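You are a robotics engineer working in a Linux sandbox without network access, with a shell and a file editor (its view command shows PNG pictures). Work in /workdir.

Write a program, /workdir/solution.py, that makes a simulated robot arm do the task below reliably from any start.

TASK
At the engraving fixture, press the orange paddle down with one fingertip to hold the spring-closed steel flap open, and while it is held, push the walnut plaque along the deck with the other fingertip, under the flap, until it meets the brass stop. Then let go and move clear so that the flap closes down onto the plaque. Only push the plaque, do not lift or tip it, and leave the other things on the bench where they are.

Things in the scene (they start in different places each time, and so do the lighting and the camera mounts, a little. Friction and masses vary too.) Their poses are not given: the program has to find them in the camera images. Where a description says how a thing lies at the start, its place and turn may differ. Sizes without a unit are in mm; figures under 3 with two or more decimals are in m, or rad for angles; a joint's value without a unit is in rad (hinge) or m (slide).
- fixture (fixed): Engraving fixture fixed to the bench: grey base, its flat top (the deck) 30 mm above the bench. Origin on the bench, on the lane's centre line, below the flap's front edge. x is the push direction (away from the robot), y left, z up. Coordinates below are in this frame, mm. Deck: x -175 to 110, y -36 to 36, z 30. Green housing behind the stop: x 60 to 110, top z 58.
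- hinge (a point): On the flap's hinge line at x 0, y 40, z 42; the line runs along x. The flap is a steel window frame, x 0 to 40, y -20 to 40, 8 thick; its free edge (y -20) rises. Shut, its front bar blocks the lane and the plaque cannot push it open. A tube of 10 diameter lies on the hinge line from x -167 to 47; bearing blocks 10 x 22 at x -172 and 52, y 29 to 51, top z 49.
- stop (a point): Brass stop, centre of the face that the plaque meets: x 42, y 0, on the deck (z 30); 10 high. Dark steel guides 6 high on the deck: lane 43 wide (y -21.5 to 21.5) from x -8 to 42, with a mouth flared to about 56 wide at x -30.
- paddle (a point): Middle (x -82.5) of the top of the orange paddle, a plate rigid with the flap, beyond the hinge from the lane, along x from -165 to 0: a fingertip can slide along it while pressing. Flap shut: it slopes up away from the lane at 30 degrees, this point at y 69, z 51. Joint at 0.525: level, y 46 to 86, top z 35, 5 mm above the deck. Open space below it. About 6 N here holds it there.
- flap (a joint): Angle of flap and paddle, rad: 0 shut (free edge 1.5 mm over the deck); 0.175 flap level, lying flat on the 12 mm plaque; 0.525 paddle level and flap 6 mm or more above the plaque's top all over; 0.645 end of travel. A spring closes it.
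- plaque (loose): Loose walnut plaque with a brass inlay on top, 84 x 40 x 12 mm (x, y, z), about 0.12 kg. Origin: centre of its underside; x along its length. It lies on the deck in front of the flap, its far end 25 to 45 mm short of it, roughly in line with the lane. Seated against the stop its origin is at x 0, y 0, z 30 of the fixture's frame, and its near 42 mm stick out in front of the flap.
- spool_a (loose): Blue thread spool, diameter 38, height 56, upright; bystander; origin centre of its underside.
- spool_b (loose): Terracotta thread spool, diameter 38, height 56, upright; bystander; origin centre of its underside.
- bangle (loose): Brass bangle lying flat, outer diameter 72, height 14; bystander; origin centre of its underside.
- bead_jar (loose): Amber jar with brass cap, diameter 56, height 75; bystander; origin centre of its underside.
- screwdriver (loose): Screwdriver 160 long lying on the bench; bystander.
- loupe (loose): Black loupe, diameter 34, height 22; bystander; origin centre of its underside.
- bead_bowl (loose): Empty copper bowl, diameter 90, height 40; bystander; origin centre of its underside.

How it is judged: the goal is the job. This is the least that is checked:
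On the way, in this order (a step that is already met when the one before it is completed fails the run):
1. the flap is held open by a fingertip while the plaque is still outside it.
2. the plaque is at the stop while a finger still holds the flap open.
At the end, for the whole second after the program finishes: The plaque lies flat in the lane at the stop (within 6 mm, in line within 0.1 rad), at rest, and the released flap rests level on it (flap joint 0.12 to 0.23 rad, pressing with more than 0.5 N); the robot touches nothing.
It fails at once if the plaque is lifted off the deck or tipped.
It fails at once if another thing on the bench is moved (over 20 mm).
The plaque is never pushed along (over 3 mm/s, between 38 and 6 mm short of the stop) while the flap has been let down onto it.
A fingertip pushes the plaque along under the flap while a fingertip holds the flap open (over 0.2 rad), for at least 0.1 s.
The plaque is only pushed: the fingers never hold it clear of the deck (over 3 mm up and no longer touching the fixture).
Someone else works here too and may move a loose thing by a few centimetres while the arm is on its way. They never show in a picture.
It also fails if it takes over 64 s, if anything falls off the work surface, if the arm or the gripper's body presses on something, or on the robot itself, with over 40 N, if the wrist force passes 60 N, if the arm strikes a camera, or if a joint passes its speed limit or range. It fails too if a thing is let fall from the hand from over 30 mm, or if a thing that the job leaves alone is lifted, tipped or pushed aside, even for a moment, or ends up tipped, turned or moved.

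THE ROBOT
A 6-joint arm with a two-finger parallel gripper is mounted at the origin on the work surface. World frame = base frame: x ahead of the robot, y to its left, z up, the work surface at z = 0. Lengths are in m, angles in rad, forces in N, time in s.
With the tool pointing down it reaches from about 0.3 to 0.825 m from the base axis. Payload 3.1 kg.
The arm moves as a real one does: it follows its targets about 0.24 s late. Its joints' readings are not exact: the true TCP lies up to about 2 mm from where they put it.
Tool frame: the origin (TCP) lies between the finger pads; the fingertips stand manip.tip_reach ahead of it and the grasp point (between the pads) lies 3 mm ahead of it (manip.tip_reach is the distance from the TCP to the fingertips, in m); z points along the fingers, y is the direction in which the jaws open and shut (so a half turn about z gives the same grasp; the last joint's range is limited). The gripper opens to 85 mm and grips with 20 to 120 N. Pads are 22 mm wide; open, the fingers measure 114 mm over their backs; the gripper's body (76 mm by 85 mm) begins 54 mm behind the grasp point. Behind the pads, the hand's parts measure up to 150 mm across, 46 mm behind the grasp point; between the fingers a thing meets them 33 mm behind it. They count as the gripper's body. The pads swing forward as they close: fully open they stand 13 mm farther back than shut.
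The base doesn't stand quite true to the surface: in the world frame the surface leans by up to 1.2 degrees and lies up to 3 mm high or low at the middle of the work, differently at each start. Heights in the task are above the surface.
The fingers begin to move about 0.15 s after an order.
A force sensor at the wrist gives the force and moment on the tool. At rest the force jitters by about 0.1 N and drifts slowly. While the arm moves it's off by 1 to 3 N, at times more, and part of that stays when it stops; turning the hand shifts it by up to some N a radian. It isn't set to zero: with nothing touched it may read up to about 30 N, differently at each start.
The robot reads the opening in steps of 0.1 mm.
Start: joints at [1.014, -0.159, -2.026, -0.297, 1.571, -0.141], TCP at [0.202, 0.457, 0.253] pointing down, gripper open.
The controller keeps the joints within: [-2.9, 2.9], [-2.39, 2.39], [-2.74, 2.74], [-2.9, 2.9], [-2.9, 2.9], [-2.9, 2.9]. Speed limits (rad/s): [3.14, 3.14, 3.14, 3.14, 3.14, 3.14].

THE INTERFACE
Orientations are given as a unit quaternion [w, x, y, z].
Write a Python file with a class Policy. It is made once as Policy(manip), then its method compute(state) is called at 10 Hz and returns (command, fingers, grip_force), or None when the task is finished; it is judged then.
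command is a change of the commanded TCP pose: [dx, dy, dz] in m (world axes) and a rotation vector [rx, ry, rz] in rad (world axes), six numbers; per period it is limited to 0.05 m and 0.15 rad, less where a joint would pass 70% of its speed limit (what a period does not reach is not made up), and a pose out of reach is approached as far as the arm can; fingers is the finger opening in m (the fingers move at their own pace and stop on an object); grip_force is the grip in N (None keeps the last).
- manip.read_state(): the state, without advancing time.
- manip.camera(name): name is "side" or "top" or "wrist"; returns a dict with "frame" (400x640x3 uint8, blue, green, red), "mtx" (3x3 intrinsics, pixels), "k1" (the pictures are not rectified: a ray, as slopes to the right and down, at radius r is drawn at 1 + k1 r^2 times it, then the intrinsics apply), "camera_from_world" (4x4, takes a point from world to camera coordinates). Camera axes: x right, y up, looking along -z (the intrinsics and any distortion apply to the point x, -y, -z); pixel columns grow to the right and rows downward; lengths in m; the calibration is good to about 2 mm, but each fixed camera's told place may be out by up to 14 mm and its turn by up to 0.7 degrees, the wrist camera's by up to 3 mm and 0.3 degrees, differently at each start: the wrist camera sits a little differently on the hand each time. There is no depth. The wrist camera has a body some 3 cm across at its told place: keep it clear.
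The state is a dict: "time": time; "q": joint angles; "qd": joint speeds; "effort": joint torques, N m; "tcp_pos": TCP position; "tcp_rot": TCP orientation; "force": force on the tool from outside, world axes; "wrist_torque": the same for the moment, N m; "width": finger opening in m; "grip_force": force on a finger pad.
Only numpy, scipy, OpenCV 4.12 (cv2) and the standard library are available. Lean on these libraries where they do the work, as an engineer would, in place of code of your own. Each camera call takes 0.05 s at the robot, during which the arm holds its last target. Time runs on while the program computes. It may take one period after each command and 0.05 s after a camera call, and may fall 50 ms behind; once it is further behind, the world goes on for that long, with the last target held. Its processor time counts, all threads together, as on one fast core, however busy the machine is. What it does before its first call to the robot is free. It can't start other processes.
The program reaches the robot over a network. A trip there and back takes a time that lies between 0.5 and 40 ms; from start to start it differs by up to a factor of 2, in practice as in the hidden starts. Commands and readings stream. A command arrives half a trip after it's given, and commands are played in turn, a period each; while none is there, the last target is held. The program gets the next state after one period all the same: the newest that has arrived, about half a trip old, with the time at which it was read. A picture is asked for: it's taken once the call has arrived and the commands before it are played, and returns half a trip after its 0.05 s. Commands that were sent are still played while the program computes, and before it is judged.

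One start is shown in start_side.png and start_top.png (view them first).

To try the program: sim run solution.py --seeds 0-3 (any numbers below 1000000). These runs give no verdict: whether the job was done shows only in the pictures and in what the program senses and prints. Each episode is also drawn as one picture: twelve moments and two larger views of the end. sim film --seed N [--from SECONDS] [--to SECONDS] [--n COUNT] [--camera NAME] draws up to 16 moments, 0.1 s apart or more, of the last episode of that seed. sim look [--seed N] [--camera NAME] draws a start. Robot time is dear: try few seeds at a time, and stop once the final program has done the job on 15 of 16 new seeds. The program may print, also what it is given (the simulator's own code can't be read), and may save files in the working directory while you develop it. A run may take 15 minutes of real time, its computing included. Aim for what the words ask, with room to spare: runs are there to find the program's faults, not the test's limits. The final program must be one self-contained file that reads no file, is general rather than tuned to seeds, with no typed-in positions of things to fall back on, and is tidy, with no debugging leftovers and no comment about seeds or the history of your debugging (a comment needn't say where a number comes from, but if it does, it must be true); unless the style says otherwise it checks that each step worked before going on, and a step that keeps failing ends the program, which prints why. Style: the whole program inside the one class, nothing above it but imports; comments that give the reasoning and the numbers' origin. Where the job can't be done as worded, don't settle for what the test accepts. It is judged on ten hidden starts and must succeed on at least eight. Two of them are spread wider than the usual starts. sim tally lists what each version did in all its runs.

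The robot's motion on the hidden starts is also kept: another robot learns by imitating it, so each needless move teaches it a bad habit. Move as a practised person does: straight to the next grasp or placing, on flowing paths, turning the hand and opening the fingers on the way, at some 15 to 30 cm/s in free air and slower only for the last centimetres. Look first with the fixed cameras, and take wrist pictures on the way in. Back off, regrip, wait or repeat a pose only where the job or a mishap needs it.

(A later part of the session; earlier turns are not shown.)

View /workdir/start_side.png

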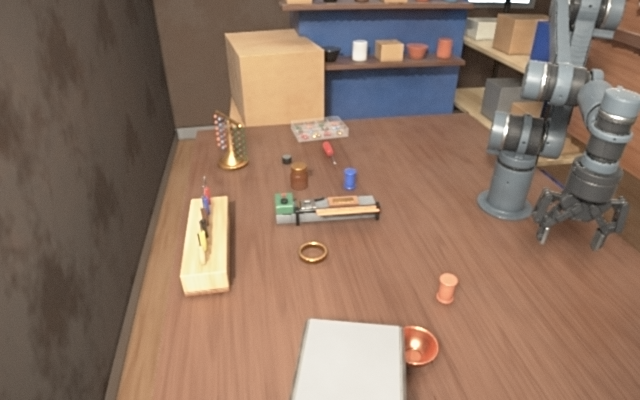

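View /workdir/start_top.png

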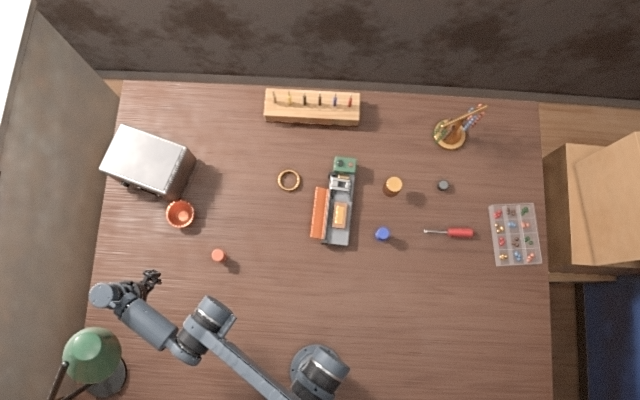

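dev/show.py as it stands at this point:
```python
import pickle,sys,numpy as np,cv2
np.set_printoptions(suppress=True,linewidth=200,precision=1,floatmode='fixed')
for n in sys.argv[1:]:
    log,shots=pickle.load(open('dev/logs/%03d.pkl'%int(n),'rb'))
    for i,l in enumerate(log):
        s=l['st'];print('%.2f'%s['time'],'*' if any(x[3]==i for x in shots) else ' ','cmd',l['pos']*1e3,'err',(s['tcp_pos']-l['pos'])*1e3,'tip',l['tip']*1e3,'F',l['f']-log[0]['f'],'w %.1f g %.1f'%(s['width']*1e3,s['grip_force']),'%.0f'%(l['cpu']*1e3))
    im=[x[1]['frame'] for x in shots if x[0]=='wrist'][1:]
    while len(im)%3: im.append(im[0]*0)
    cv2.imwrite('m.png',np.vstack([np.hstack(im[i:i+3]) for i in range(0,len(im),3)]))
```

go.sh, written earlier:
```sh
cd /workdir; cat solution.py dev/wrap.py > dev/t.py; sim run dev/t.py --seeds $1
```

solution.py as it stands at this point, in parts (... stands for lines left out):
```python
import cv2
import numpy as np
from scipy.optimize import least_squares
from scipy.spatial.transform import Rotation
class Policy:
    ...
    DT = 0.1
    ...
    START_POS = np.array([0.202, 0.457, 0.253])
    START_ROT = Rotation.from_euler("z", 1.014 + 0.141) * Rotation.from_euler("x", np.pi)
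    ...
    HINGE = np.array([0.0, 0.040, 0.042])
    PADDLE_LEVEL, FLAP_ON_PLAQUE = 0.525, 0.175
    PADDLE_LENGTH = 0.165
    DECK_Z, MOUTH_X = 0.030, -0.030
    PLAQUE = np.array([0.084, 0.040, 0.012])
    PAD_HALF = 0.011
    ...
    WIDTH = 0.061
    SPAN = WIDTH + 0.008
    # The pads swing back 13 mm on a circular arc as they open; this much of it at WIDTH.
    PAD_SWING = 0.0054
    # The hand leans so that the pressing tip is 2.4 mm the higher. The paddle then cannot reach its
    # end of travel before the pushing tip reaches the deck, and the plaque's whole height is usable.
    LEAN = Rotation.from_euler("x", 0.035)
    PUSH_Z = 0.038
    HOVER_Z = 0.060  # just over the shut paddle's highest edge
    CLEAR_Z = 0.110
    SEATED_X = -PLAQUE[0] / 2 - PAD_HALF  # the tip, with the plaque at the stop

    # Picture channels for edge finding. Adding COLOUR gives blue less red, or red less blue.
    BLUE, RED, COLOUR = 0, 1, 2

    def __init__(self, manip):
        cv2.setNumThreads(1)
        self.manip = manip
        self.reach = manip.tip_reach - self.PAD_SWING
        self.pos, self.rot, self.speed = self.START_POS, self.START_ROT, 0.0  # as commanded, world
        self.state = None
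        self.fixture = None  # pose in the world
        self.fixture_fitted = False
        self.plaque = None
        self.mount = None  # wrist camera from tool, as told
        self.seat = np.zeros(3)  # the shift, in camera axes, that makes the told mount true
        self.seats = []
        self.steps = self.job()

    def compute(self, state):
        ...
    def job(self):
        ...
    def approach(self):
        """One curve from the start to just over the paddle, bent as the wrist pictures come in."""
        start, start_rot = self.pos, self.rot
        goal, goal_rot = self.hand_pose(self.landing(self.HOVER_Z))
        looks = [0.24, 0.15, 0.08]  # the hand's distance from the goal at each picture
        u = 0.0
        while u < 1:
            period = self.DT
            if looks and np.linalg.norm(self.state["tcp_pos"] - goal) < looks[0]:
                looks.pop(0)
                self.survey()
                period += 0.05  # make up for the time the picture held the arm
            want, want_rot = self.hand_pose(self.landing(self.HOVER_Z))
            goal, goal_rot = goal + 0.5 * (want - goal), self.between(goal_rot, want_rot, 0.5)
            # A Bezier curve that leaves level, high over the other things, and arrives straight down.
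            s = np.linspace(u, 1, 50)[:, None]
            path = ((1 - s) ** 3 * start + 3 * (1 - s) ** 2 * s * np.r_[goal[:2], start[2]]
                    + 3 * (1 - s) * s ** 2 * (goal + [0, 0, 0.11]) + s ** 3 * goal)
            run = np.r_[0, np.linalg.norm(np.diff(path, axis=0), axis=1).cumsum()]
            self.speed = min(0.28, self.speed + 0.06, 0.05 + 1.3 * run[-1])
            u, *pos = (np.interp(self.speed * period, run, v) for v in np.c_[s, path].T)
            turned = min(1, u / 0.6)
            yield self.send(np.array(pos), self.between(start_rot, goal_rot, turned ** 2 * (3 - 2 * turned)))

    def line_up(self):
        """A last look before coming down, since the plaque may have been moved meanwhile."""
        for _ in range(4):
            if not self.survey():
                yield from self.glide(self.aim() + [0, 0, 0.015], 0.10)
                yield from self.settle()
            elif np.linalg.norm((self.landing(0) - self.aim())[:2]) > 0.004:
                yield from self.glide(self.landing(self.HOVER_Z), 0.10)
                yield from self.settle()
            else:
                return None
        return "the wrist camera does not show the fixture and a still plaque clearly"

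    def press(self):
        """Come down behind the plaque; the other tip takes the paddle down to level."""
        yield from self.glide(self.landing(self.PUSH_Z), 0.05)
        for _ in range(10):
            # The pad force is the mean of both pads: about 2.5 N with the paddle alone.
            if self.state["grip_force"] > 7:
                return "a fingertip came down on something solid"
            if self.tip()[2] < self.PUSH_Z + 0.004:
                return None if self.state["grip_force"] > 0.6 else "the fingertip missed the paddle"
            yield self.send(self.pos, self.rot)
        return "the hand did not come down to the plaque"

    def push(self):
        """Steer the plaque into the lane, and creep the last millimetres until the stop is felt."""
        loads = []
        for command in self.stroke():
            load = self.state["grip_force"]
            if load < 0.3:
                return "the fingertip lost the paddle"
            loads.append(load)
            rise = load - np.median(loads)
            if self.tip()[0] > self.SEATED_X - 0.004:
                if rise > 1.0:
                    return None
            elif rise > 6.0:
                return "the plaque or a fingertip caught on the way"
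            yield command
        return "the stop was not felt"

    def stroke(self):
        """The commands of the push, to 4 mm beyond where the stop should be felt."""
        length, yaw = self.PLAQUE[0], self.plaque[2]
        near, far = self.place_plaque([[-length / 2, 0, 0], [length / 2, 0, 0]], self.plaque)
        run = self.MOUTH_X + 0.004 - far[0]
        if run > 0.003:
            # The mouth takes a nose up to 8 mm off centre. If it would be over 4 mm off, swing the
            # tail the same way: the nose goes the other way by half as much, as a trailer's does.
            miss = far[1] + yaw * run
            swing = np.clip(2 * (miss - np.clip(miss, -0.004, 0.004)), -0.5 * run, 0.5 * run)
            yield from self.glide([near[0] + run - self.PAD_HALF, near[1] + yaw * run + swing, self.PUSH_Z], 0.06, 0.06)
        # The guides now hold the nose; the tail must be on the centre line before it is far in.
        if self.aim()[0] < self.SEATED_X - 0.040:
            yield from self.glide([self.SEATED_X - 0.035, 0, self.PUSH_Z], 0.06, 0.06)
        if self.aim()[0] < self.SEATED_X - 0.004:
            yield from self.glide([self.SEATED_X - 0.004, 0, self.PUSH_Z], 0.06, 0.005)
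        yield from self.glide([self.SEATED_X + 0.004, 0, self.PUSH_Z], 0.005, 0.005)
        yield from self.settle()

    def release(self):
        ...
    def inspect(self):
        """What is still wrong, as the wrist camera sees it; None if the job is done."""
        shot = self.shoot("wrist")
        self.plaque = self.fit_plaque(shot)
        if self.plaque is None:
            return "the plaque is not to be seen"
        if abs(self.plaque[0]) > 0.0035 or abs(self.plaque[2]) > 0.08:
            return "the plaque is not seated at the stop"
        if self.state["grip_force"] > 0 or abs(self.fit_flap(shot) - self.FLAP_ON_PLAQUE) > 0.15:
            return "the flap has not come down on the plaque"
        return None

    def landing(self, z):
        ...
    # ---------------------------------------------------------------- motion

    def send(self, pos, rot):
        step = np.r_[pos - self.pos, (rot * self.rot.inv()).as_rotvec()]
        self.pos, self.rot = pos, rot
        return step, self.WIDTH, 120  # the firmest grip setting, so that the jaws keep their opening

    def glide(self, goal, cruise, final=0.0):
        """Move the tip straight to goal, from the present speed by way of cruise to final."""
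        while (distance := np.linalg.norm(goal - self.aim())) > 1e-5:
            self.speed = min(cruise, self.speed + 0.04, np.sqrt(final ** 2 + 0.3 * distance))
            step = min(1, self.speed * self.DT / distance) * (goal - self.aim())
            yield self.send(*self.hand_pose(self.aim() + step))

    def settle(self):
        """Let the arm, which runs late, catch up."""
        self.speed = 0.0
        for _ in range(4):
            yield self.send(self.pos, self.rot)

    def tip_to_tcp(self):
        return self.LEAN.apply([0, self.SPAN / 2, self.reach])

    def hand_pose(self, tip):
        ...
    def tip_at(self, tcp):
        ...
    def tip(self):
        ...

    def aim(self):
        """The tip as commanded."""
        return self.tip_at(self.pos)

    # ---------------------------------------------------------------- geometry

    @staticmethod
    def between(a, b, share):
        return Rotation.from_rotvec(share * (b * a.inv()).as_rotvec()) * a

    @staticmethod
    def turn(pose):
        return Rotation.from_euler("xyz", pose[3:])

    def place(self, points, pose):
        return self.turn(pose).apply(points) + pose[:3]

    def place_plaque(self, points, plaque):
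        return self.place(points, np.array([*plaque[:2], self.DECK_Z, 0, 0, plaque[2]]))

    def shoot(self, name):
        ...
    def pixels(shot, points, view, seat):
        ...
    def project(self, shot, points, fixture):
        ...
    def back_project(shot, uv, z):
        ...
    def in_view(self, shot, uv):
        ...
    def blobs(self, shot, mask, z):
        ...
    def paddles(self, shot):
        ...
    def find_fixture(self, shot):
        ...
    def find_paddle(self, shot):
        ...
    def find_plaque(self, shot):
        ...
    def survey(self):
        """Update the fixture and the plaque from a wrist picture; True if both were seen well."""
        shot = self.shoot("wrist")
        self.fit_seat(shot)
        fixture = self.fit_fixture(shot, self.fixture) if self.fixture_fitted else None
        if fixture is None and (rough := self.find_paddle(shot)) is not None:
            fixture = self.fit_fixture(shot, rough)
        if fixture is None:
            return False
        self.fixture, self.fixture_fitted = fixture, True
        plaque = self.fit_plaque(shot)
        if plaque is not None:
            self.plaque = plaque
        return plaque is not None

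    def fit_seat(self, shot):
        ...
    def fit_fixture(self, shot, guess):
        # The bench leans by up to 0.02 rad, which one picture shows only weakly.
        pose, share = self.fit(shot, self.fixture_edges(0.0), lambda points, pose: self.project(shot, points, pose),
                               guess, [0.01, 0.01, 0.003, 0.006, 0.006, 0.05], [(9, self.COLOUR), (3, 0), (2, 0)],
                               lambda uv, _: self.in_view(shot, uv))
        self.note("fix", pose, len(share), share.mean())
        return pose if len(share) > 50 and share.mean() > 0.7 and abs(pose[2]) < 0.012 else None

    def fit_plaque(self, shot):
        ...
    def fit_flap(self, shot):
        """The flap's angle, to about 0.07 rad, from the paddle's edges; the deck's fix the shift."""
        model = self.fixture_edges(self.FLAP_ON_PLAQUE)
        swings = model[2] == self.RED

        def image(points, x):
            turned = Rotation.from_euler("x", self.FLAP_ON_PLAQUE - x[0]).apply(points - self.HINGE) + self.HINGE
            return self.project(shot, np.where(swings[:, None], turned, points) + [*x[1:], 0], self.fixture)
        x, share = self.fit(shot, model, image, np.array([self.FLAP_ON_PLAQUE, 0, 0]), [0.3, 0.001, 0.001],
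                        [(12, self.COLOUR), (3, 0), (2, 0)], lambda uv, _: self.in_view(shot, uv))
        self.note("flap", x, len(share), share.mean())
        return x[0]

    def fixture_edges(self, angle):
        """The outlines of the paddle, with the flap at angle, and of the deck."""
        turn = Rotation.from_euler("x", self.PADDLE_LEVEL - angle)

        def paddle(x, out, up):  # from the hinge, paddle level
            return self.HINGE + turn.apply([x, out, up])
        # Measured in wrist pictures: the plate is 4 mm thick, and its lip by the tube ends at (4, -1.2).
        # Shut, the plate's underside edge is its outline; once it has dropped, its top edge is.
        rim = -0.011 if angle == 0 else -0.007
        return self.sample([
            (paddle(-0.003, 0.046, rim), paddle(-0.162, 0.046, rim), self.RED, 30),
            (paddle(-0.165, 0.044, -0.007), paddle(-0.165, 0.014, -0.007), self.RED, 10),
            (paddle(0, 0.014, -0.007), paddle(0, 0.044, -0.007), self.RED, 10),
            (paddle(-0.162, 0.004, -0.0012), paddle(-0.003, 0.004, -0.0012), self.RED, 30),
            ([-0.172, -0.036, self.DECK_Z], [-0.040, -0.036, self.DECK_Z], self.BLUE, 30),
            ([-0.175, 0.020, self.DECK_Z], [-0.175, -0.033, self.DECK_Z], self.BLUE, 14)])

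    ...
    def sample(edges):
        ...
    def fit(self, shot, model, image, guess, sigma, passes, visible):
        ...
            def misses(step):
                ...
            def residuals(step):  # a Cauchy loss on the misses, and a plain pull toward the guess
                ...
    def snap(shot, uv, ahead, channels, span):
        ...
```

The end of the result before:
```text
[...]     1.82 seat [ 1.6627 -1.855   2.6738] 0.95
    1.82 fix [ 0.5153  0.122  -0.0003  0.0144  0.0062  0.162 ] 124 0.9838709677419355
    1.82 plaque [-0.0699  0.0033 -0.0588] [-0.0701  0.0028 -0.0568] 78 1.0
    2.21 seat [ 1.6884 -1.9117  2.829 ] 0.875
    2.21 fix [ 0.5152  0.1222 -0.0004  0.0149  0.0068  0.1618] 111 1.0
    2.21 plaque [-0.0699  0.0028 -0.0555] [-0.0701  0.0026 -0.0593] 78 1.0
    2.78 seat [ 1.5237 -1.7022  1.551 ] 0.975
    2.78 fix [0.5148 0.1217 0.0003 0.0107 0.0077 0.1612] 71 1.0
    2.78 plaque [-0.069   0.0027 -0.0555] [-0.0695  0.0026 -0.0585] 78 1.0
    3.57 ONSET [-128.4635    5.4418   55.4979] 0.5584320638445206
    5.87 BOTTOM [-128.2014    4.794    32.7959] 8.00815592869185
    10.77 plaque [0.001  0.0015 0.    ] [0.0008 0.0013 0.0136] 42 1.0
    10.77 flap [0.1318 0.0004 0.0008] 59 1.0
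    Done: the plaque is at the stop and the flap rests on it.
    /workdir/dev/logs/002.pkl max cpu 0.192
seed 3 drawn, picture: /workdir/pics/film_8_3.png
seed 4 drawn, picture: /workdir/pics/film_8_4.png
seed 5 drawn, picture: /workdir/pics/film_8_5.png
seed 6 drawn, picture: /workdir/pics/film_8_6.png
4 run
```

```bash
cd /workdir; cat > dev/show.py <<'E'
import pickle,sys,numpy as np,cv2
np.set_printoptions(suppress=True,linewidth=200,precision=1,floatmode='fixed')
t0=float(sys.argv[1]);t1=float(sys.argv[2]);im=[]
for n in sys.argv[3:]:
    log,shots=pickle.load(open('dev/logs/%03d.pkl'%int(n),'rb'));print('==',n)
    for i,l in enumerate(log):
        s=l['st'];j=max(i-1,0);v=np.linalg.norm(s['tcp_pos']-log[j]['st']['tcp_pos'])/max(1e-3,s['time']-log[j]['st']['time'])
        if t0<=s['time']<=t1:print('%.2f'%s['time'],'*' if any(x[3]==i for x in shots) else ' ',l['aim']*1e3,l['tip']*1e3,'F',l['f']-log[0]['f'],'g %.1f v %.0f'%(s['grip_force'],v*1e3))
    w=[x[1]['frame'] for x in shots if x[0]=='wrist'];im.append(np.hstack([w[2],w[4],w[-1]]))
cv2.imwrite('m.png',np.vstack(im))
E
python3 dev/show.py 5.4 12 2 3;python3 dev/show.py 0 0 2 3 4 5
```

View /workdir/m.png

```text
== 2
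5.47   [-128.5    5.1   32.3] [-128.7    5.4   36.1] F [-1.3  1.0  4.0] g 1.7 v 10
5.57   [-128.5    5.1   31.3] [-128.6    5.3   35.2] F [-1.6 -0.4  4.2] g 1.9 v 9
5.67   [-128.5    5.1   30.3] [-128.5    5.1   34.2] F [-2.0 -0.8  4.7] g 2.1 v 10
5.77   [-128.5    5.1   29.3] [-128.6    4.9   33.2] F [-3.7 -1.5  5.5] g 2.3 v 11
5.87   [-128.5    5.0   41.0] [-128.2    4.8   32.8] F [-11.4   0.4  16.3] g 8.0 v 5
5.97   [-128.5    5.0   41.0] [-128.0    4.7   32.5] F [-29.1   2.9  37.9] g 19.0 v 4
6.07   [-128.5    5.0   41.0] [-128.2    4.8   32.8] F [-12.7   0.6  16.5] g 8.1 v 3
6.17   [-128.5    5.0   41.0] [-129.0    5.1   35.4] F [4.1 0.5 3.4] g 1.6 v 28
6.27   [-128.5    5.0   41.0] [-130.3    5.0   37.2] F [ 3.1 -0.2  3.5] g 1.4 v 22
6.37   [-128.5    5.0   38.0] [-130.3    5.1   38.8] F [1.7 0.6 2.3] g 1.2 v 16
6.47   [-122.5    4.3   38.0] [-130.2    5.2   39.9] F [-0.3  0.5  2.1] g 1.1 v 10
6.57   [-116.6    3.6   38.0] [-130.0    5.2   40.1] F [-1.7  0.3  2.1] g 1.2 v 3
6.67   [-110.6    2.8   38.0] [-129.1    5.0   40.1] F [-2.9 -1.0  2.6] g 1.4 v 10
6.77   [-104.7    2.1   38.0] [-125.3    4.8   40.0] F [-1.9 -0.6  2.0] g 1.3 v 38
6.87   [-98.7   1.3  38.0] [-120.0    4.1   39.8] F [-2.8 -1.3  3.3] g 1.6 v 53
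6.97   [-92.7   0.6  38.0] [-114.3    3.4   39.6] F [-2.9 -1.0  4.1] g 1.7 v 57
7.07   [-88.0  -0.0  38.0] [-108.4    2.8   39.5] F [-3.3 -0.4  3.7] g 1.6 v 59
7.17   [-82.0  -0.0  38.0] [-102.3    2.1   39.7] F [-2.8 -1.4  3.0] g 1.5 v 62
7.27   [-76.0   0.0  38.0] [-96.1   1.5  40.0] F [-2.8 -0.4  2.6] g 1.5 v 62
7.37   [-70.0   0.0  38.0] [-90.5   0.9  40.1] F [-3.4 -1.2  4.1] g 1.7 v 57
7.47   [-64.0   0.0  38.0] [-85.1   0.5  39.8] F [-3.4 -2.1  3.9] g 1.8 v 54
7.57   [-59.4   0.0  38.0] [-79.4   0.4  39.7] F [-4.0 -2.3  3.5] g 1.8 v 57
7.67   [-57.0  -0.0  38.0] [-73.6   0.3  39.6] F [-2.9 -1.0  3.6] g 1.8 v 58
7.77   [-56.5  -0.0  38.0] [-67.9   0.2  39.5] F [-3.3 -1.6  4.2] g 1.8 v 57
7.87   [-56.0  -0.0  38.0] [-63.1   0.1  39.4] F [-3.6 -1.4  4.6] g 1.8 v 49
7.97   [-55.5  -0.0  38.0] [-59.7   0.1  39.4] F [-3.5 -1.9  4.0] g 1.9 v 34
8.07   [-55.0  -0.0  38.0] [-57.8   0.1  39.3] F [-3.9 -1.8  3.2] g 1.8 v 19
8.17   [-54.5  -0.0  38.0] [-56.7   0.1  39.3] F [-3.5 -1.4  3.8] g 1.8 v 11
8.27   [-54.0  -0.0  38.0] [-56.0   0.1  39.3] F [-3.3 -1.5  3.4] g 1.8 v 8
8.37   [-53.5  -0.0  38.0] [-55.4   0.1  39.3] F [-3.6 -1.4  3.6] g 1.8 v 6
8.47   [-53.0  -0.0  38.0] [-54.8   0.0  39.3] F [-3.7 -1.1  3.3] g 1.8 v 6
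8.57   [-52.5  -0.0  38.0] [-54.3   0.0  39.3] F [-3.3 -0.8  3.8] g 1.8 v 5
8.67   [-52.0  -0.0  38.0] [-53.8   0.0  39.3] F [-3.4 -1.1  3.6] g 1.8 v 5
8.77   [-51.5  -0.0  38.0] [-53.3   0.0  39.3] F [-3.4 -1.0  3.8] g 1.8 v 5
8.87   [-58.0  -0.0  38.0] [-53.0   0.0  39.2] F [-7.1 -1.2  6.6] g 3.6 v 3
8.97   [-58.0  -0.0  38.0] [-52.7   0.0  39.1] F [-9.1 -0.5  8.6] g 4.8 v 3
9.07   [-58.7  -0.0  40.9] [-52.7   0.0  39.1] F [-8.4 -0.0  7.8] g 4.6 v 1
9.17   [-59.5  -0.0  43.8] [-52.9   0.1  39.4] F [ 0.6 -0.8  3.2] g 2.3 v 4
9.27   [-60.2  -0.0  46.7] [-54.1  -0.0  40.3] F [ 3.8 -1.9  2.3] g 1.4 v 15
9.37   [-60.9  -0.0  49.6] [-55.7  -0.1  42.2] F [ 4.1 -1.8  2.4] g 1.2 v 25
9.47   [-61.0  -0.0  50.0] [-57.8  -0.3  44.1] F [ 2.8 -1.5  1.9] g 1.1 v 28
9.57   [-61.0  -0.0  57.0] [-59.4  -0.7  46.4] F [ 1.5 -1.0  0.3] g 0.0 v 28
9.67   [-61.0  -0.0  68.0] [-61.1  -0.6  48.0] F [ 1.0 -1.3 -0.2] g 0.0 v 23
9.77   [-61.0  -0.0  79.2] [-61.7  -0.2  50.5] F [ 0.5 -1.4 -0.3] g 0.0 v 26
9.87   [-61.0  -0.0  88.8] [-63.2  -0.0  54.5] F [ 0.4 -0.3 -0.9] g 0.0 v 43
9.97   [-61.0  -0.0  96.8] [-65.1   0.3  60.9] F [-0.1 -0.6 -1.3] g 0.0 v 67
10.07   [-61.0  -0.0 103.1] [-64.8   0.3  70.6] F [-0.0 -0.6  0.9] g 0.0 v 98
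10.17   [-61.0  -0.0 107.6] [-64.7   0.4  80.2] F [ 1.0 -0.9  0.5] g 0.0 v 95
10.27   [-61.0  -0.0 110.0] [-64.6   0.5  88.8] F [ 0.7 -0.8  0.2] g 0.0 v 86
10.37   [-61.0  -0.0 110.0] [-64.2   0.6  96.3] F [-0.5 -0.6 -0.9] g 0.0 v 76
10.47   [-61.0  -0.0 110.0] [-63.1   0.7 103.1] F [ 0.7 -0.3  0.2] g 0.0 v 68
10.57   [-61.0  -0.0 110.0] [-62.5   0.8 107.3] F [ 0.6 -1.4  0.2] g 0.0 v 43
10.67   [-61.0  -0.0 110.0] [-62.2   0.9 109.3] F [ 0.2 -1.3 -0.1] g 0.0 v 20
10.77 * [-61.0  -0.0 110.0] [-62.0   0.9 110.2] F [-0.3 -1.0 -0.2] g 0.0 v 9
== 3
5.44   [-145.1    1.7   34.0] [-145.2    2.0   38.1] F [0.5 0.8 2.9] g 1.5 v 10
5.54   [-145.1    1.7   33.0] [-145.2    1.9   37.1] F [0.6 0.6 3.4] g 1.6 v 10
5.64   [-145.1    1.7   32.0] [-145.2    1.8   36.0] F [-0.3 -0.3  3.7] g 1.8 v 11
5.74   [-145.1    1.7   31.0] [-145.1    1.6   35.0] F [-0.5 -0.5  4.9] g 2.3 v 10
5.84   [-145.1    1.7   30.0] [-145.1    1.5   34.0] F [-1.3 -2.3  6.1] g 2.6 v 10
5.94   [-145.1    1.6   29.0] [-145.1    1.2   33.0] F [-2.4 -2.3  6.1] g 2.9 v 11
6.04   [-145.1    1.6   28.0] [-145.0    0.9   31.9] F [-2.3 -2.8  7.9] g 4.0 v 11
6.14   [-145.1    1.6   41.0] [-144.7    1.0   31.7] F [-13.4  -3.9  20.5] g 9.9 v 4
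6.24   [-145.1    1.6   41.0] [-144.6    1.0   31.6] F [-25.1  -6.5  34.0] g 16.8 v 2
6.34   [-145.1    1.6   41.0] [-144.6    1.0   31.7] F [-19.2  -5.0  25.8] g 12.6 v 1
6.44   [-145.1    1.6   41.0] [-145.2    1.1   33.9] F [4.3 2.0 3.2] g 1.8 v 23
6.54   [-145.1    1.6   41.0] [-146.2    1.2   36.4] F [4.2 0.8 2.7] g 1.5 v 27
6.64   [-145.1    1.6   38.0] [-146.8    1.1   38.0] F [3.8 0.8 3.1] g 1.4 v 18
6.74   [-139.1    0.9   38.0] [-146.9    1.1   39.2] F [ 3.1 -0.1  3.2] g 1.3 v 11
6.84   [-133.2    0.1   38.0] [-146.7    1.2   39.7] F [ 1.4 -0.9  2.9] g 1.5 v 6
6.94   [-127.2   -0.6   38.0] [-146.0    1.3   40.2] F [-1.7 -1.4  2.1] g 1.4 v 9
7.04   [-121.3   -1.3   38.0] [-142.5    2.0   40.7] F [-2.1 -0.7  3.0] g 1.9 v 36
7.14   [-120.8   -1.4   38.0] [-137.0    1.7   40.9] F [-2.3 -1.0  2.4] g 1.5 v 55
7.24   [-114.8   -1.1   38.0] [-131.2    1.0   40.6] F [-2.1 -0.7  3.8] g 1.6 v 58
7.34   [-108.8   -0.9   38.0] [-126.1   -0.0   40.2] F [-2.3 -0.4  4.1] g 1.7 v 53
7.44   [-102.8   -0.6   38.0] [-122.6   -0.6   39.6] F [-2.5 -0.9  4.2] g 1.8 v 36
7.54   [-96.8  -0.4  38.0] [-118.1   -0.7   39.4] F [-3.1 -1.4  4.3] g 1.9 v 44
7.64   [-90.9  -0.1  38.0] [-112.8   -0.6   39.4] F [-2.2 -1.1  3.6] g 1.8 v 54
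7.74   [-88.0   0.0  38.0] [-107.1   -0.4   39.3] F [-2.6 -0.8  3.5] g 1.9 v 57
7.84   [-82.0   0.0  38.0] [-101.2   -0.2   39.3] F [-2.7 -1.8  3.5] g 1.9 v 59
7.94   [-76.0   0.0  38.0] [-95.7  -0.0  39.3] F [-1.4 -0.9  3.4] g 1.8 v 56
8.04   [-70.0   0.0  38.0] [-91.0   0.2  39.3] F [-2.0 -0.1  3.8] g 1.8 v 47
8.14   [-64.0   0.0  38.0] [-85.8   0.4  39.2] F [-1.6 -1.0  3.4] g 1.8 v 51
8.24   [-59.4   0.0  38.0] [-80.2   0.4  39.2] F [-2.0 -0.5  3.0] g 1.7 v 56
8.34   [-57.0   0.0  38.0] [-74.4   0.4  39.3] F [-2.3 -0.2  3.8] g 1.7 v 59
8.44   [-56.5   0.0  38.0] [-68.6   0.4  39.3] F [-2.1 -0.6  3.5] g 1.7 v 58
8.54   [-56.0   0.0  38.0] [-63.6   0.4  39.3] F [-1.9  0.0  3.7] g 1.7 v 50
8.64   [-55.5   0.0  38.0] [-60.1   0.4  39.3] F [-1.8 -0.4  3.7] g 1.7 v 35
8.74   [-55.0   0.0  38.0] [-58.2   0.4  39.3] F [-1.8 -1.0  3.8] g 1.8 v 20
8.84   [-54.5   0.0  38.0] [-57.0   0.4  39.3] F [-2.4 -0.9  4.1] g 1.8 v 12
8.94   [-61.5   0.0  38.0] [-56.5   0.4  39.1] F [-6.6 -1.9  6.8] g 3.9 v 5
9.04   [-61.5   0.0  38.0] [-56.2   0.5  39.0] F [-9.1 -2.1  8.3] g 5.0 v 4
9.14   [-62.3   0.0  40.9] [-56.2   0.5  39.0] F [-9.2 -2.4  8.9] g 5.3 v 0
9.24   [-63.0   0.0  43.8] [-56.4   0.4  38.9] F [0.5 0.9 6.3] g 2.9 v 3
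9.34   [-63.7   0.0  46.7] [-57.8  -0.3  38.8] F [4.3 0.7 3.6] g 1.5 v 15
9.44   [-64.4   0.0  49.6] [-59.7  -0.8  40.3] F [3.1 0.1 2.7] g 1.2 v 24
9.54   [-64.5   0.0  50.0] [-60.5  -1.0  43.5] F [ 3.1 -0.8  1.7] g 0.9 v 33
9.64   [-64.5   0.0  57.0] [-62.5  -1.9  45.4] F [ 1.4 -0.7  0.3] g 0.0 v 28
9.74   [-64.5   0.0  68.0] [-63.8  -1.3  47.8] F [ 2.1 -0.7  0.3] g 0.0 v 29
9.84   [-64.5   0.0  79.2] [-64.7  -0.6  50.3] F [ 0.7 -0.6  0.1] g 0.0 v 27
9.94   [-64.5   0.0  88.8] [-65.6  -0.4  54.7] F [ 0.8 -0.4 -0.6] g 0.0 v 45
10.04   [-64.5   0.0  96.8] [-67.2  -0.5  61.3] F [ 0.9 -0.6  1.2] g 0.0 v 68
10.14   [-64.5   0.0 103.1] [-67.7  -0.4  70.4] F [1.7 0.1 0.4] g 0.0 v 91
10.24   [-64.5   0.0 107.6] [-66.5   0.3  81.5] F [ 0.9 -1.4 -0.3] g 0.0 v 112
10.34   [-64.5   0.0 110.0] [-66.0   0.8  90.8] F [ 0.6 -0.1  1.2] g 0.0 v 93
10.44   [-64.5   0.0 110.0] [-65.8   1.1  98.3] F [0.3 0.6 0.7] g 0.0 v 75
10.54   [-64.5   0.0 110.0] [-65.7   1.3 104.1] F [ 1.4 -0.5  0.4] g 0.0 v 58
10.64   [-64.5   0.0 110.0] [-65.7   1.4 107.9] F [1.2 0.1 0.1] g 0.0 v 38
10.74   [-64.5   0.0 110.0] [-65.7   1.4 109.7] F [ 1.4 -0.2  0.3] g 0.0 v 18
10.84 * [-64.5   0.0 110.0] [-65.8   1.4 110.4] F [ 1.1 -0.3  0.5] g 0.0 v 7
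== 2
0.00 * [-258.4  340.7  235.2] [-263.9  347.2  233.8] F [0.0 0.0 0.0] g 0.0 v 0
== 3
0.00 * [-455.3  240.8  235.2] [-462.9  241.9  230.3] F [0.0 0.0 0.0] g 0.0 v 0
== 4
0.00 * [-327.4  477.3  235.2] [-333.7  481.7  230.3] F [0.0 0.0 0.0] g 0.0 v 0
== 5
0.00 * [-288.7  465.6  235.2] [-290.7  467.3  227.7] F [0.0 0.0 0.0] g 0.0 v 0
```

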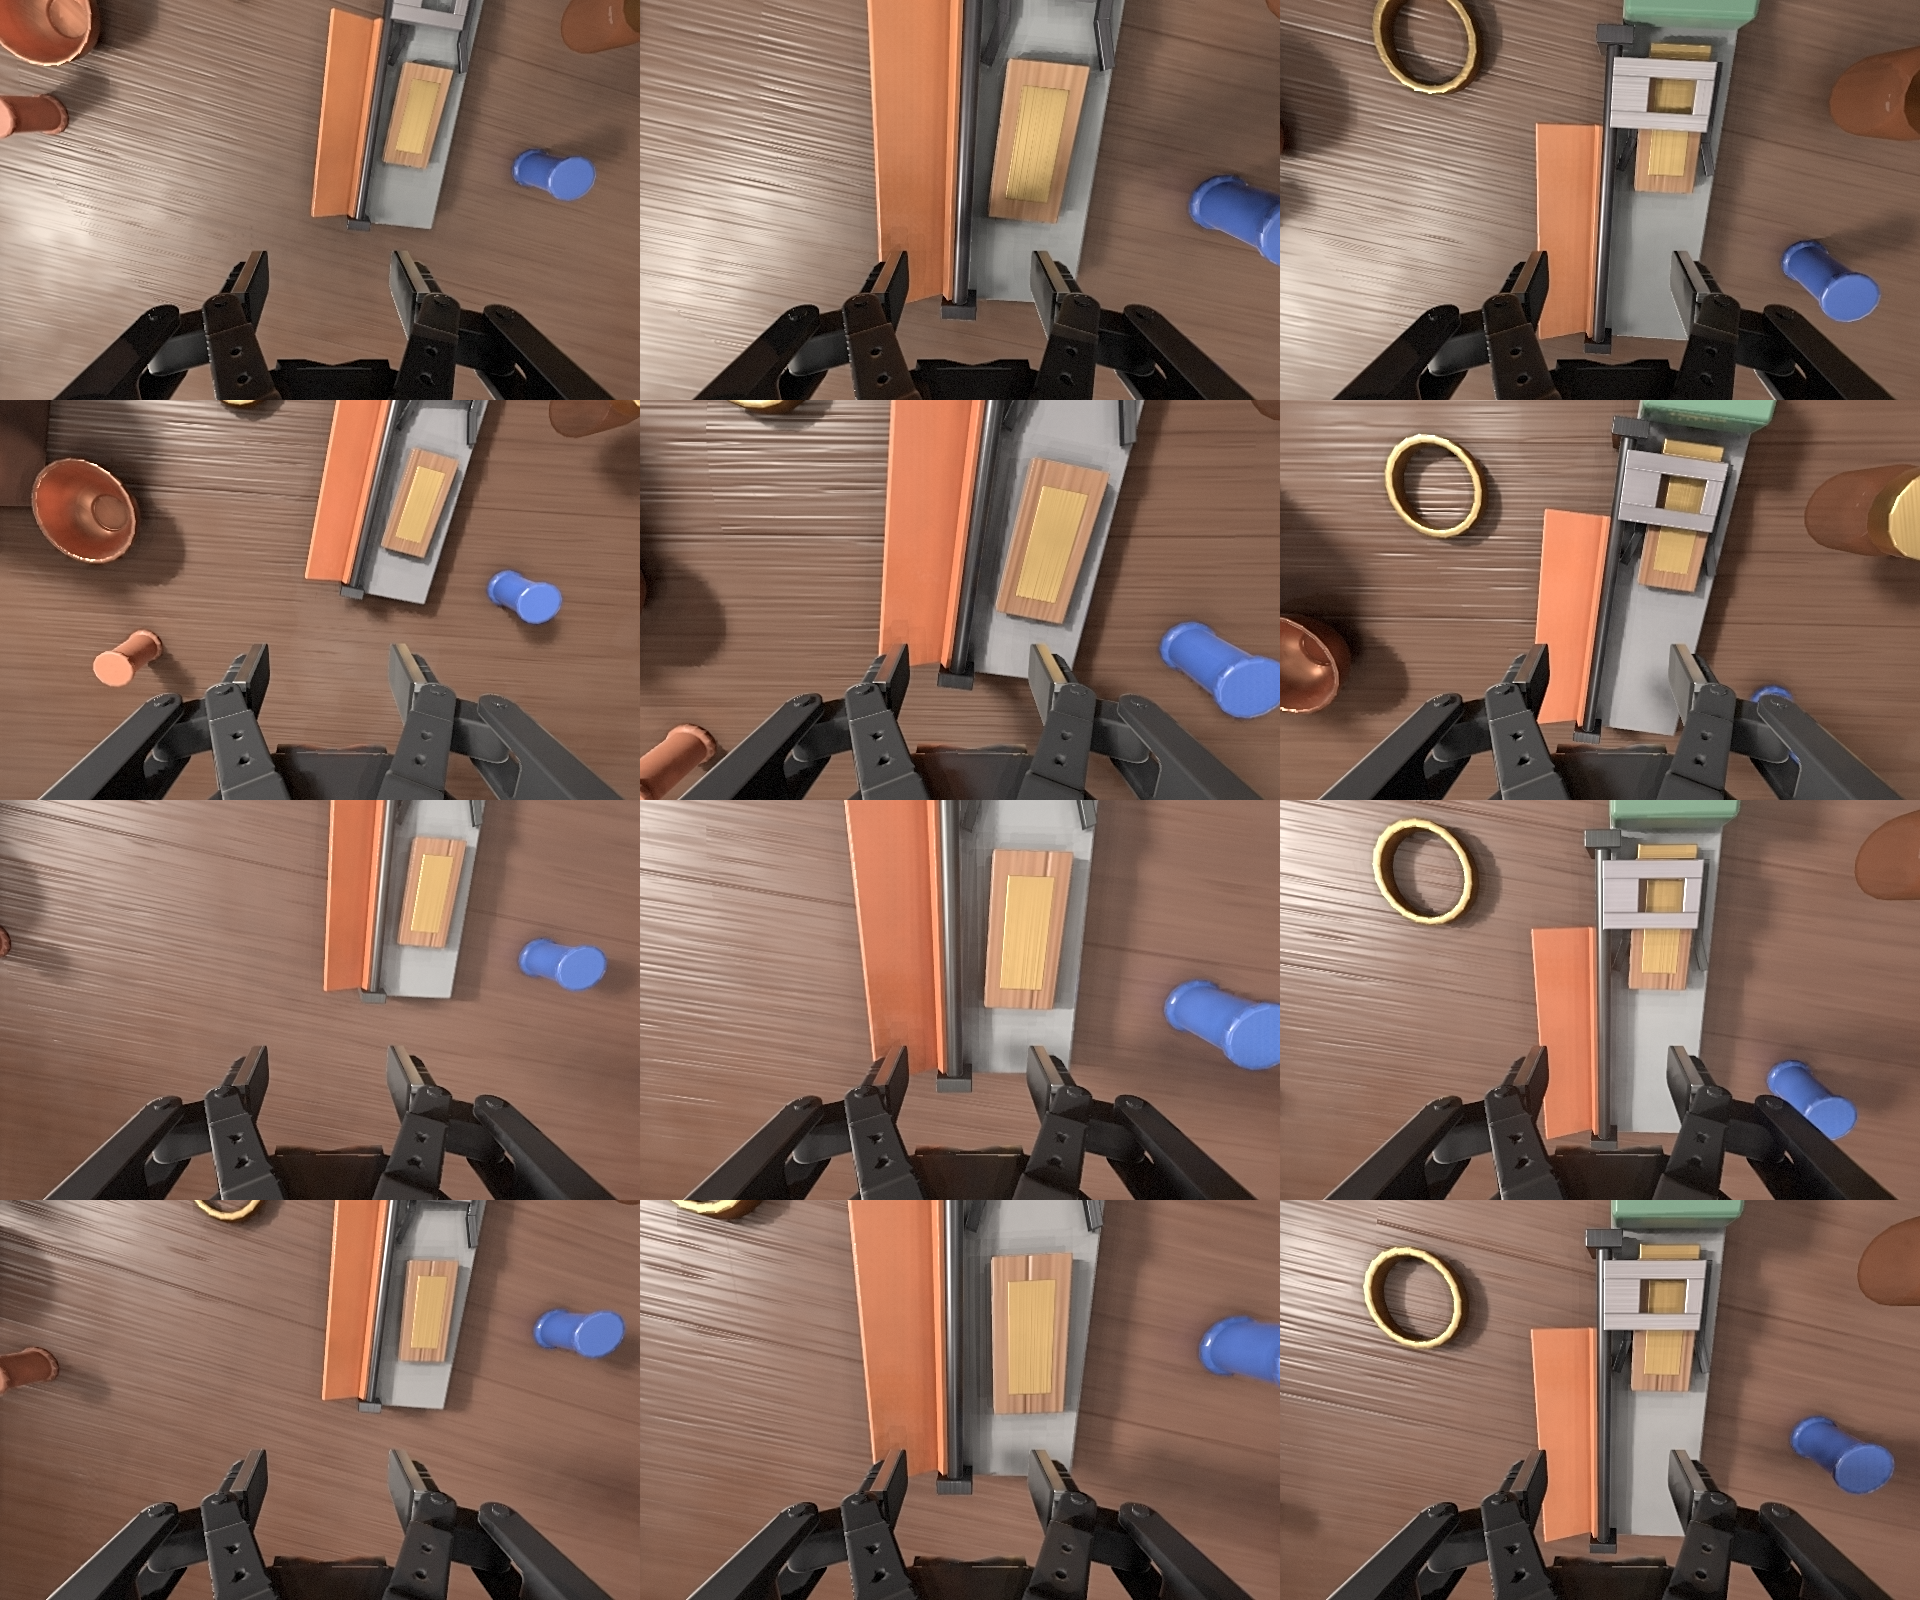

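```bash
cd /workdir; cat > dev/cal2.py <<'E'
import pickle,sys,numpy as np,cv2,time
from scipy.spatial.transform import Rotation as R
np.set_printoptions(suppress=True,linewidth=200,precision=1,floatmode='fixed')
src=open('solution.py').read()
class M:
    tip_reach=.022
    def camera(s,n): return s.c
D={n:pickle.load(open('dev/logs/%03d.pkl'%n,'rb')) for n in range(6)}
touch={2:33.1,3:32.0,4:32.5,5:32.1}
for name,rep in [('base',[]),('out45',[('0.046, rim','0.045, rim')]),('out44.3',[('0.046, rim','0.0443, rim')]),('rim9',[('rim = -0.011','rim = -0.009')]),('deck35',[('-0.036, self.DECK_Z','-0.035, self.DECK_Z')]),('both',[('-0.036, self.DECK_Z','-0.0355, self.DECK_Z'),('0.046, rim','0.0453, rim')])]:
    s=src
    for a,b in rep: s=s.replace(a,b)
    g={};exec(s,g);print(name);out=[]
    for n,(log,shots) in D.items():
        m=M();p=g['Policy'](m);sh=[];p.note=lambda *a:sh.append(a[-1]) if a[0]=='fix' else 0;st=shots[1][2];p.state=st
        h=np.eye(4);h[:3,:3]=R.from_quat(st['tcp_rot'],scalar_first=True).as_matrix();h[:3,3]=st['tcp_pos']
        p.mount=shots[1][1]['camera_from_world']@h
        m.c=shots[0][1];p.fixture=p.find_fixture(p.shoot(''));z=[];ry=[]
        for s_ in [s for s in shots[2:] if s[0]=='wrist'][:4]:
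            m.c=s_[1];p.survey();z.append(p.place([-.11,.02,.035],p.fixture)[2]*1e3-35)
        t=None
        if n in touch:
            l=min(log,key=lambda l:abs(l['tip'][2]*1e3-touch[n]));t=p.tip_at(l['st']['tcp_pos'])[2]*1e3-l['tip'][2]*1e3+touch[n]
        print('  ',np.array(z),p.fixture[3:5]*1e3,t and round(t,1),np.array(sh)*100)
E
python3 dev/cal2.py
```

```text
base
   [-2.8 -1.8 -0.9 -0.7] [ 4.7 12.1] None [ 89.2 100.0 100.0 100.0]
   [-2.9 -4.1 -4.0 -3.8] [10.5 -9.4] None [ 91.0 100.0  90.7 100.0]
   [1.3 0.7 0.7 1.5] [10.7  8.1] 33.0 [ 99.0  98.4 100.0 100.0]
   [-1.5 -1.9 -1.6 -0.8] [27.2  3.1] 32.0 [100.0 100.0 100.0 100.0]
   [-1.0 -1.1  0.0  0.8] [-7.0  7.9] 32.5 [96.8 74.8 86.2 95.1]
   [-6.6 -6.8 -5.7 -4.8] [ -0.1 -25.7] 31.9 [ 99.2  76.6 100.0  96.3]
out45
   [-2.1 -1.2  1.2  2.0] [33.2 11.6] None [ 70.6  99.2 100.0 100.0]
   [-1.6 -1.6 -2.4 -1.1] [ 28.9 -11.0] None [ 85.2 100.0  77.4 100.0]
   [2.2 1.5 1.6 3.7] [35.4  3.4] 30.4 [ 87.5  98.4  96.4 100.0]
   [-0.9  0.6  1.2  2.1] [56.9  4.4] 28.6 [100.0 100.0 100.0 100.0]
   [-0.7 -0.1  1.9  3.2] [20.2  8.7] 29.7 [97.6 99.1 74.3 93.8]
   [-6.3 -5.5 -3.3 -2.6] [ 29.7 -25.9] 29.4 [ 99.2 100.0  98.2  93.8]
out44.3
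   [-1.6 -0.7  2.2  3.3] [38.1 10.5] None [70.6 75.2 91.2 98.9]
   [-1.1  0.2 -0.7  0.4] [ 38.4 -11.2] None [ 81.1 100.0  82.3  97.8]
   [2.5 2.0 2.4 2.4] [-1.2  2.0] 32.4 [76.0 87.9 75.2 59.2 69.0]
   [-0.3  1.6  2.1  2.1] [31.7 -1.7] 29.2 [94.9 81.1 72.3 67.5 63.6]
   [-0.2  1.2  3.1  3.1] [-0.7 -0.3] 30.4 [ 97.6 100.0  74.3  69.1  69.1]
   [-5.7 -3.9 -2.2 -4.4] [  7.6 -27.7] 31.5 [ 98.4 100.0  74.5  70.4]
rim9
   [-0.8 -1.1  0.1  0.4] [16.8 10.9] None [ 70.6  89.3 100.0 100.0]
   [-0.9 -1.4 -3.3 -2.4] [ 19.6 -12.9] None [ 79.5 100.0  78.4 100.0]
   [3.4 1.5 1.3 2.4] [22.1  5.4] 31.9 [ 71.4  98.4 100.0 100.0]
   [-0.0 -0.1  0.2  0.8] [43.3  3.5] 30.1 [ 90.5  99.1 100.0 100.0]
   [-0.8  0.4  1.3  1.6] [2.6 8.1] 31.5 [72.6 99.0 75.2 95.0]
   [-5.1 -5.7 -4.3 -4.0] [ 10.6 -25.2] 31.0 [ 86.2 100.0 100.0  96.2]
deck35
   [-2.4 -1.4 -0.1  0.1] [-18.0  11.3] None [100.0 100.0  99.1  96.7]
   [-2.4 -3.5 -3.4 -3.0] [-10.4 -10.0] None [93.4 99.1 92.3 98.9]
   [1.8 1.2 1.4 2.1] [-9.6  7.3] 32.8 [ 99.0  96.0 100.0 100.0]
   [-0.8 -0.8 -0.7 -0.3] [7.9 1.0] 31.8 [100.0 100.0 100.0 100.0]
   [-0.5  0.4  1.7  1.8] [-21.9   8.0] 31.7 [96.8 75.5 87.2 96.3]
   [-6.1 -5.0 -4.3 -3.9] [-15.9 -26.0] 31.2 [ 99.2  77.5 100.0  98.8]
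both
   [-2.1 -1.1  1.1  1.6] [16.1 11.0] None [ 83.3 100.0 100.0 100.0]
   [-1.9 -2.1 -2.9 -1.7] [ 14.2 -14.4] None [ 86.1 100.0  82.1 100.0]
   [2.0 1.5 1.7 3.3] [18.8  3.8] 31.1 [ 97.1  99.2 100.0 100.0]
   [-0.7  0.6  1.0  1.5] [39.5  4.0] 29.4 [100.0 100.0 100.0 100.0]
   [-0.5  0.4  2.2  2.9] [3.7 8.5] 30.3 [96.8 76.4 75.2 97.5]
   [-6.0 -5.0 -3.3 -2.8] [ 12.3 -25.0] 29.8 [ 99.2  82.9 100.0  96.3]
```

```bash
cd /workdir; python3 - <<'E'
s=open('solution.py').read()
def rep(a,b):
    global s
    assert s.count(a)==1,a
    s=s.replace(a,b)
rep("""    PUSH_Z = 0.038
    HOVER_Z = 0.060  # just over the shut paddle's highest edge
""","""    # Measured by touching the deck: the tips meet things this much sooner than the pictures say.
    TIP_EXTRA = 0.0024
    # The tip has from the deck (30 mm) to the plaque's top (42 mm) to work in. Joint friction makes
    # it sag by up to 3 mm during the push, so it starts a little above the middle.
    PUSH_Z = 0.0365
    HOVER_Z = 0.058  # with the lean, the pressing tip is just over the shut paddle's highest edge
""")
rep("self.LEAN.apply([0, self.SPAN / 2, self.reach])","self.LEAN.apply([0, self.SPAN / 2, self.reach + self.TIP_EXTRA])")
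rep("""        step = np.r_[pos - self.pos, (rot * self.rot.inv()).as_rotvec()]
        self.pos, self.rot = pos, rot
        return step, self.WIDTH, 120  # the firmest grip setting, so that the jaws keep their opening
""","""        \"\"\"The command toward a TCP pose, kept inside the controller's limits, which drop any excess.\"\"\"
        move, turn = pos - self.pos, (rot * self.rot.inv()).as_rotvec()
        move *= 0.045 / max(0.045, np.linalg.norm(move))
        turn *= 0.12 / max(0.12, np.linalg.norm(turn))
        self.pos, self.rot = self.pos + move, Rotation.from_rotvec(turn) * self.rot
        return np.r_[move, turn], self.WIDTH, 120  # the firmest grip, so that the jaws hold their opening
""")
a=s.index("    def glide(");b=s.index("    def settle(")
s=s[:a]+'''    def glide(self, waypoints, cruise, final=0.0):
        """Move the tip through waypoints, from the present speed by way of cruise to final."""
        path = np.vstack([self.aim(), waypoints])
        run = self.run_along(path)
        done = 0.0
        # A part step at the end is left to the next move, so that the speed does not dip.
        while run[-1] - done > 1e-5 + 0.5 * final * self.DT:
            self.speed = min(cruise, self.speed + 0.04, np.sqrt(final ** 2 + 0.5 * (run[-1] - done)))
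            done += self.speed * self.DT
            yield self.send(*self.hand_pose(np.array([np.interp(done, run, axis) for axis in path.T])))

'''+s[b:]
rep("run = np.r_[0, np.linalg.norm(np.diff(path, axis=0), axis=1).cumsum()]","run = self.run_along(path)")
rep('''    @staticmethod
    def between(''','''    @staticmethod
    def run_along(path):
        return np.r_[0, np.linalg.norm(np.diff(path, axis=0), axis=1).cumsum()]

    @staticmethod
    def between(''')
a=s.index("        run = self.MOUTH_X + 0.004");b=s.index("        yield from self.settle()\n\n    def release")
s=s[:a]+'''        way = []
        run = self.MOUTH_X + 0.004 - far[0]
        if run > 0.003:
            # The mouth takes a nose up to 8 mm off centre. If it would be over 4 mm off, swing the
            # tail the same way: the nose goes the other way by half as much, as a trailer's does.
            miss = far[1] + yaw * run
            swing = np.clip(2 * (miss - np.clip(miss, -0.004, 0.004)), -0.5 * run, 0.5 * run)
            way.append([near[0] + run - self.PAD_HALF, near[1] + yaw * run + swing, self.push_z])
        # The guides then hold the nose; the tail must be on the centre line before it is far in.
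        way += [[x, 0, self.push_z] for x in (self.SEATED_X - 0.035, self.SEATED_X - 0.004)
                if x > near[0] - self.PAD_HALF]
        if way:
            yield from self.glide(way, 0.06, 0.005)
        # The arm is stiff (some 12 N/mm) and runs 0.24 s late: only a creep meets the stop softly.
        yield from self.glide([self.SEATED_X + 0.004, 0, self.push_z], 0.005, 0.005)
'''+s[b:]
rep("self.landing(self.PUSH_Z)","self.landing(self.push_z)")
rep("self.tip()[2] < self.PUSH_Z + 0.004","self.tip()[2] < self.push_z + 0.004")
rep("""                return "a fingertip came down""","""                self.push_z += 0.001  # it may have been the deck
                return "a fingertip came down""")
rep("""                return "the plaque or a""","""                self.push_z += 0.001  # it may have been the deck
                return "the plaque or a""")
rep("""        return "the stop was not felt\"""","""        self.push_z -= 0.002  # the tip may have passed over the plaque
        return "the stop was not felt\"""")
rep("        self.state = None\n","        self.push_z = self.PUSH_Z\n        self.state = None\n")
rep("""        if self.state["grip_force"] > 0 or abs(self.fit_flap(shot) - self.FLAP_ON_PLAQUE) > 0.15:""",
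"""        if self.state["grip_force"] > 0 or self.fit_flap(shot) > (self.FLAP_ON_PLAQUE + self.PADDLE_LEVEL) / 2:""")
rep("to about 0.07 rad","to about 0.1 rad")
rep("""        self.fit_seat(shot)
        fixture = self.fit_fixture(shot, self.fixture) if self.fixture_fitted else None
        if fixture is None and (rough := self.find_paddle(shot)) is not None:
            fixture = self.fit_fixture(shot, rough)
        if fixture is None:
            return False
        self.fixture, self.fixture_fitted = fixture, True
""","""        # The fixture's model has the flap shut, which it no longer is once the plaque is under it.
        if self.plaque is None or self.plaque[0] + self.PLAQUE[0] / 2 < 0.002:
            self.fit_seat(shot)
            fixture = self.fit_fixture(shot, self.fixture) if self.fixture_fitted else None
            if fixture is None and (rough := self.find_paddle(shot)) is not None:
                fixture = self.fit_fixture(shot, rough)
            if fixture is None:
                return False
            self.fixture, self.fixture_fitted = fixture, True
""")
rep("[0.01, 0.01, 0.003, 0.006, 0.006, 0.05]","[0.01, 0.01, 0.003, 0.003, 0.006, 0.05]")
rep("turned = min(1, u / 0.6)","turned = min(1, u / 0.7)")
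open('solution.py','w').write(s)
E
sed -i "s/^for name,rep in .*/for name,rep in [('base',[])]:/" dev/cal2.py; python3 dev/cal2.py; bash dev/go.sh 10-13 | grep -v seat
```

```text
base
   [-2.9 -2.0 -1.0 -0.6] [ 8.5 12.6] None [ 88.2 100.0 100.0 100.0]
   [-3.3 -4.2 -4.2 -3.8] [  8.9 -10.5] None [ 92.6 100.0  89.0 100.0]
   [1.1 0.6 0.7 1.5] [11.9  7.9] 30.6 [ 99.0  98.4 100.0 100.0]
   [-2.1 -2.4 -2.0 -1.1] [21.5  1.3] 30.0 [100.0 100.0 100.0 100.0]
   [-1.0 -1.0  0.1  0.9] [-3.4  8.3] 29.9 [96.8 74.8 86.2 95.1]
   [-6.7 -6.8 -5.7 -4.7] [  1.7 -25.6] 29.4 [ 99.2  75.7 100.0  97.5]
seed 10: ran (10.13 s, 0.07 s of it while the program computed)
  peaks (forces smoothed over 0.04 s; joint_speed as a share of its limit): {'wrist_N': 12.37, 'joint_speed': 0.25}
  printed:
    2.02 fix [ 0.5614 -0.0618 -0.0032  0.0092 -0.0001  0.1653] 102 1.0
    2.02 plaque [-0.08    0.0015  0.    ] [-0.0806 -0.0004 -0.0085] 78 1.0
    2.50 fix [ 0.5621 -0.0614 -0.0031  0.0107 -0.0011  0.1597] 115 0.7652173913043478
    2.50 plaque [-0.08   -0.0015  0.    ] [-0.0799 -0.0021 -0.0089] 78 1.0
    2.88 fix [ 0.5627 -0.0613 -0.0014  0.0111 -0.0052  0.1575] 110 0.990909090909091
    2.88 plaque [-0.079 -0.002  0.   ] [-0.0797 -0.0025 -0.0063] 78 1.0
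    3.47 fix [ 0.5628 -0.0616 -0.001   0.0091  0.0018  0.1568] 81 0.9753086419753086
    3.47 plaque [-0.08   -0.0025  0.    ] [-0.0801 -0.0026 -0.0051] 78 0.9871794871794872
    8.65 plaque [ 0.001  -0.0005  0.    ] [ 0.0003 -0.0009 -0.0065] 42 1.0
    8.65 flap [-0.005   0.0005  0.0008] 59 1.0
    Done: the plaque is at the stop and the flap rests on it.
    /workdir/dev/logs/007.pkl max cpu 0.177
seed 11: ran (9.64 s)
  peaks (forces smoothed over 0.04 s; joint_speed as a share of its limit): {'wrist_N': 10.76, 'joint_speed': 0.28}
  printed:
    1.36 fix [ 0.5806  0.0886  0.0072 -0.0045 -0.0055 -0.2906] 124 0.5967741935483871
    1.86 fix [ 0.5836  0.0847 -0.001  -0.0009 -0.0178 -0.296 ] 107 0.822429906542056
    1.86 plaque [-0.0845  0.0028 -0.04  ] [-0.0849  0.0022 -0.0492] 78 0.9358974358974359
    2.35 fix [ 0.5826  0.0859 -0.0048 -0.0012 -0.0238 -0.2961] 109 0.7614678899082569
    2.35 plaque [-0.0834  0.0021 -0.0425] [-0.0837  0.0021 -0.0467] 78 1.0
    2.84 fix [ 0.5824  0.0867 -0.0051 -0.0044 -0.0126 -0.2912] 85 1.0
    2.84 plaque [-0.0835  0.002  -0.0454] [-0.0838  0.002  -0.0508] 78 1.0
    8.14 plaque [ 0.     -0.0015  0.    ] [-0.0003 -0.0009  0.0329] 42 1.0
    8.14 flap [0.1071 0.     0.0008] 59 0.9661016949152542
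    Done: the plaque is at the stop and the flap rests on it.
    /workdir/dev/logs/009.pkl max cpu 0.181
seed 12: ran (9.84 s)
  peaks (forces smoothed over 0.04 s; joint_speed as a share of its limit): {'wrist_N': 12.0, 'joint_speed': 0.25}
  printed:
    1.67 fix [ 0.5529 -0.0097 -0.0012 -0.0013 -0.0066 -0.2038] 113 0.9911504424778761
    1.67 plaque [-0.0811  0.0012 -0.0576] [-0.0805 -0.0004 -0.0485] 78 1.0
    2.16 fix [ 0.5543 -0.0089 -0.0019 -0.001  -0.0116 -0.2002] 110 0.9181818181818182
    2.16 plaque [-0.0799 -0.001  -0.054 ] [-0.0802 -0.0017 -0.0577] 78 1.0
    2.55 fix [ 0.5545 -0.0086 -0.001  -0.0008 -0.0178 -0.202 ] 101 1.0
    2.55 plaque [-0.0798 -0.0019 -0.0526] [-0.08   -0.002  -0.0537] 78 1.0
    3.04 fix [ 0.5545 -0.0088 -0.0003 -0.0013 -0.0207 -0.2029] 82 1.0
    3.04 plaque [-0.0796 -0.0018 -0.05  ] [-0.0798 -0.002  -0.0528] 78 1.0
    8.34 plaque [ 0.001  -0.0005  0.    ] [ 0.0001 -0.0006  0.0086] 42 1.0
    8.34 flap [0.1562 0.0005 0.001 ] 58 1.0
    Done: the plaque is at the stop and the flap rests on it.
    /workdir/dev/logs/006.pkl max cpu 0.198
seed 13: ran (10.1 s, 0.06 s of it while the program computed)
  peaks (forces smoothed over 0.04 s; joint_speed as a share of its limit): {'wrist_N': 12.42, 'joint_speed': 0.21}
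  printed:
    2.02 fix [ 0.6668 -0.0298 -0.0031  0.0072  0.0051 -0.0343] 122 0.9918032786885246
    2.02 plaque [-0.0723  0.0031  0.0185] [-0.0727  0.0017  0.0147] 78 1.0
    2.51 fix [ 0.667  -0.0291 -0.004   0.0065  0.0068 -0.0334] 110 0.9454545454545454
    2.51 plaque [-0.072   0.0005  0.    ] [-0.0723 -0.0004  0.0141] 78 1.0
    2.91 fix [ 0.6673 -0.0286 -0.0036  0.0087  0.007  -0.0347] 106 1.0
    2.91 plaque [-0.072  -0.0005  0.    ] [-0.0724 -0.0006  0.0135] 78 1.0
    3.51 fix [ 0.667  -0.0287 -0.0028  0.0065  0.0057 -0.0357] 80 1.0
    3.51 plaque [-0.071  -0.0005  0.    ] [-0.0723 -0.0006  0.0165] 78 1.0
    8.60 plaque [ 0.001 -0.001  0.   ] [ 0.0004 -0.0011  0.0022] 42 1.0
    8.60 flap [0.1778 0.0004 0.0007] 59 1.0
    Done: the plaque is at the stop and the flap rests on it.
    /workdir/dev/logs/008.pkl max cpu 0.192
seed 10 drawn, picture: /workdir/pics/film_12_10.png
seed 11 drawn, picture: /workdir/pics/film_12_11.png
seed 12 drawn, picture: /workdir/pics/film_12_12.png
seed 13 drawn, picture: /workdir/pics/film_12_13.png
4 run
```

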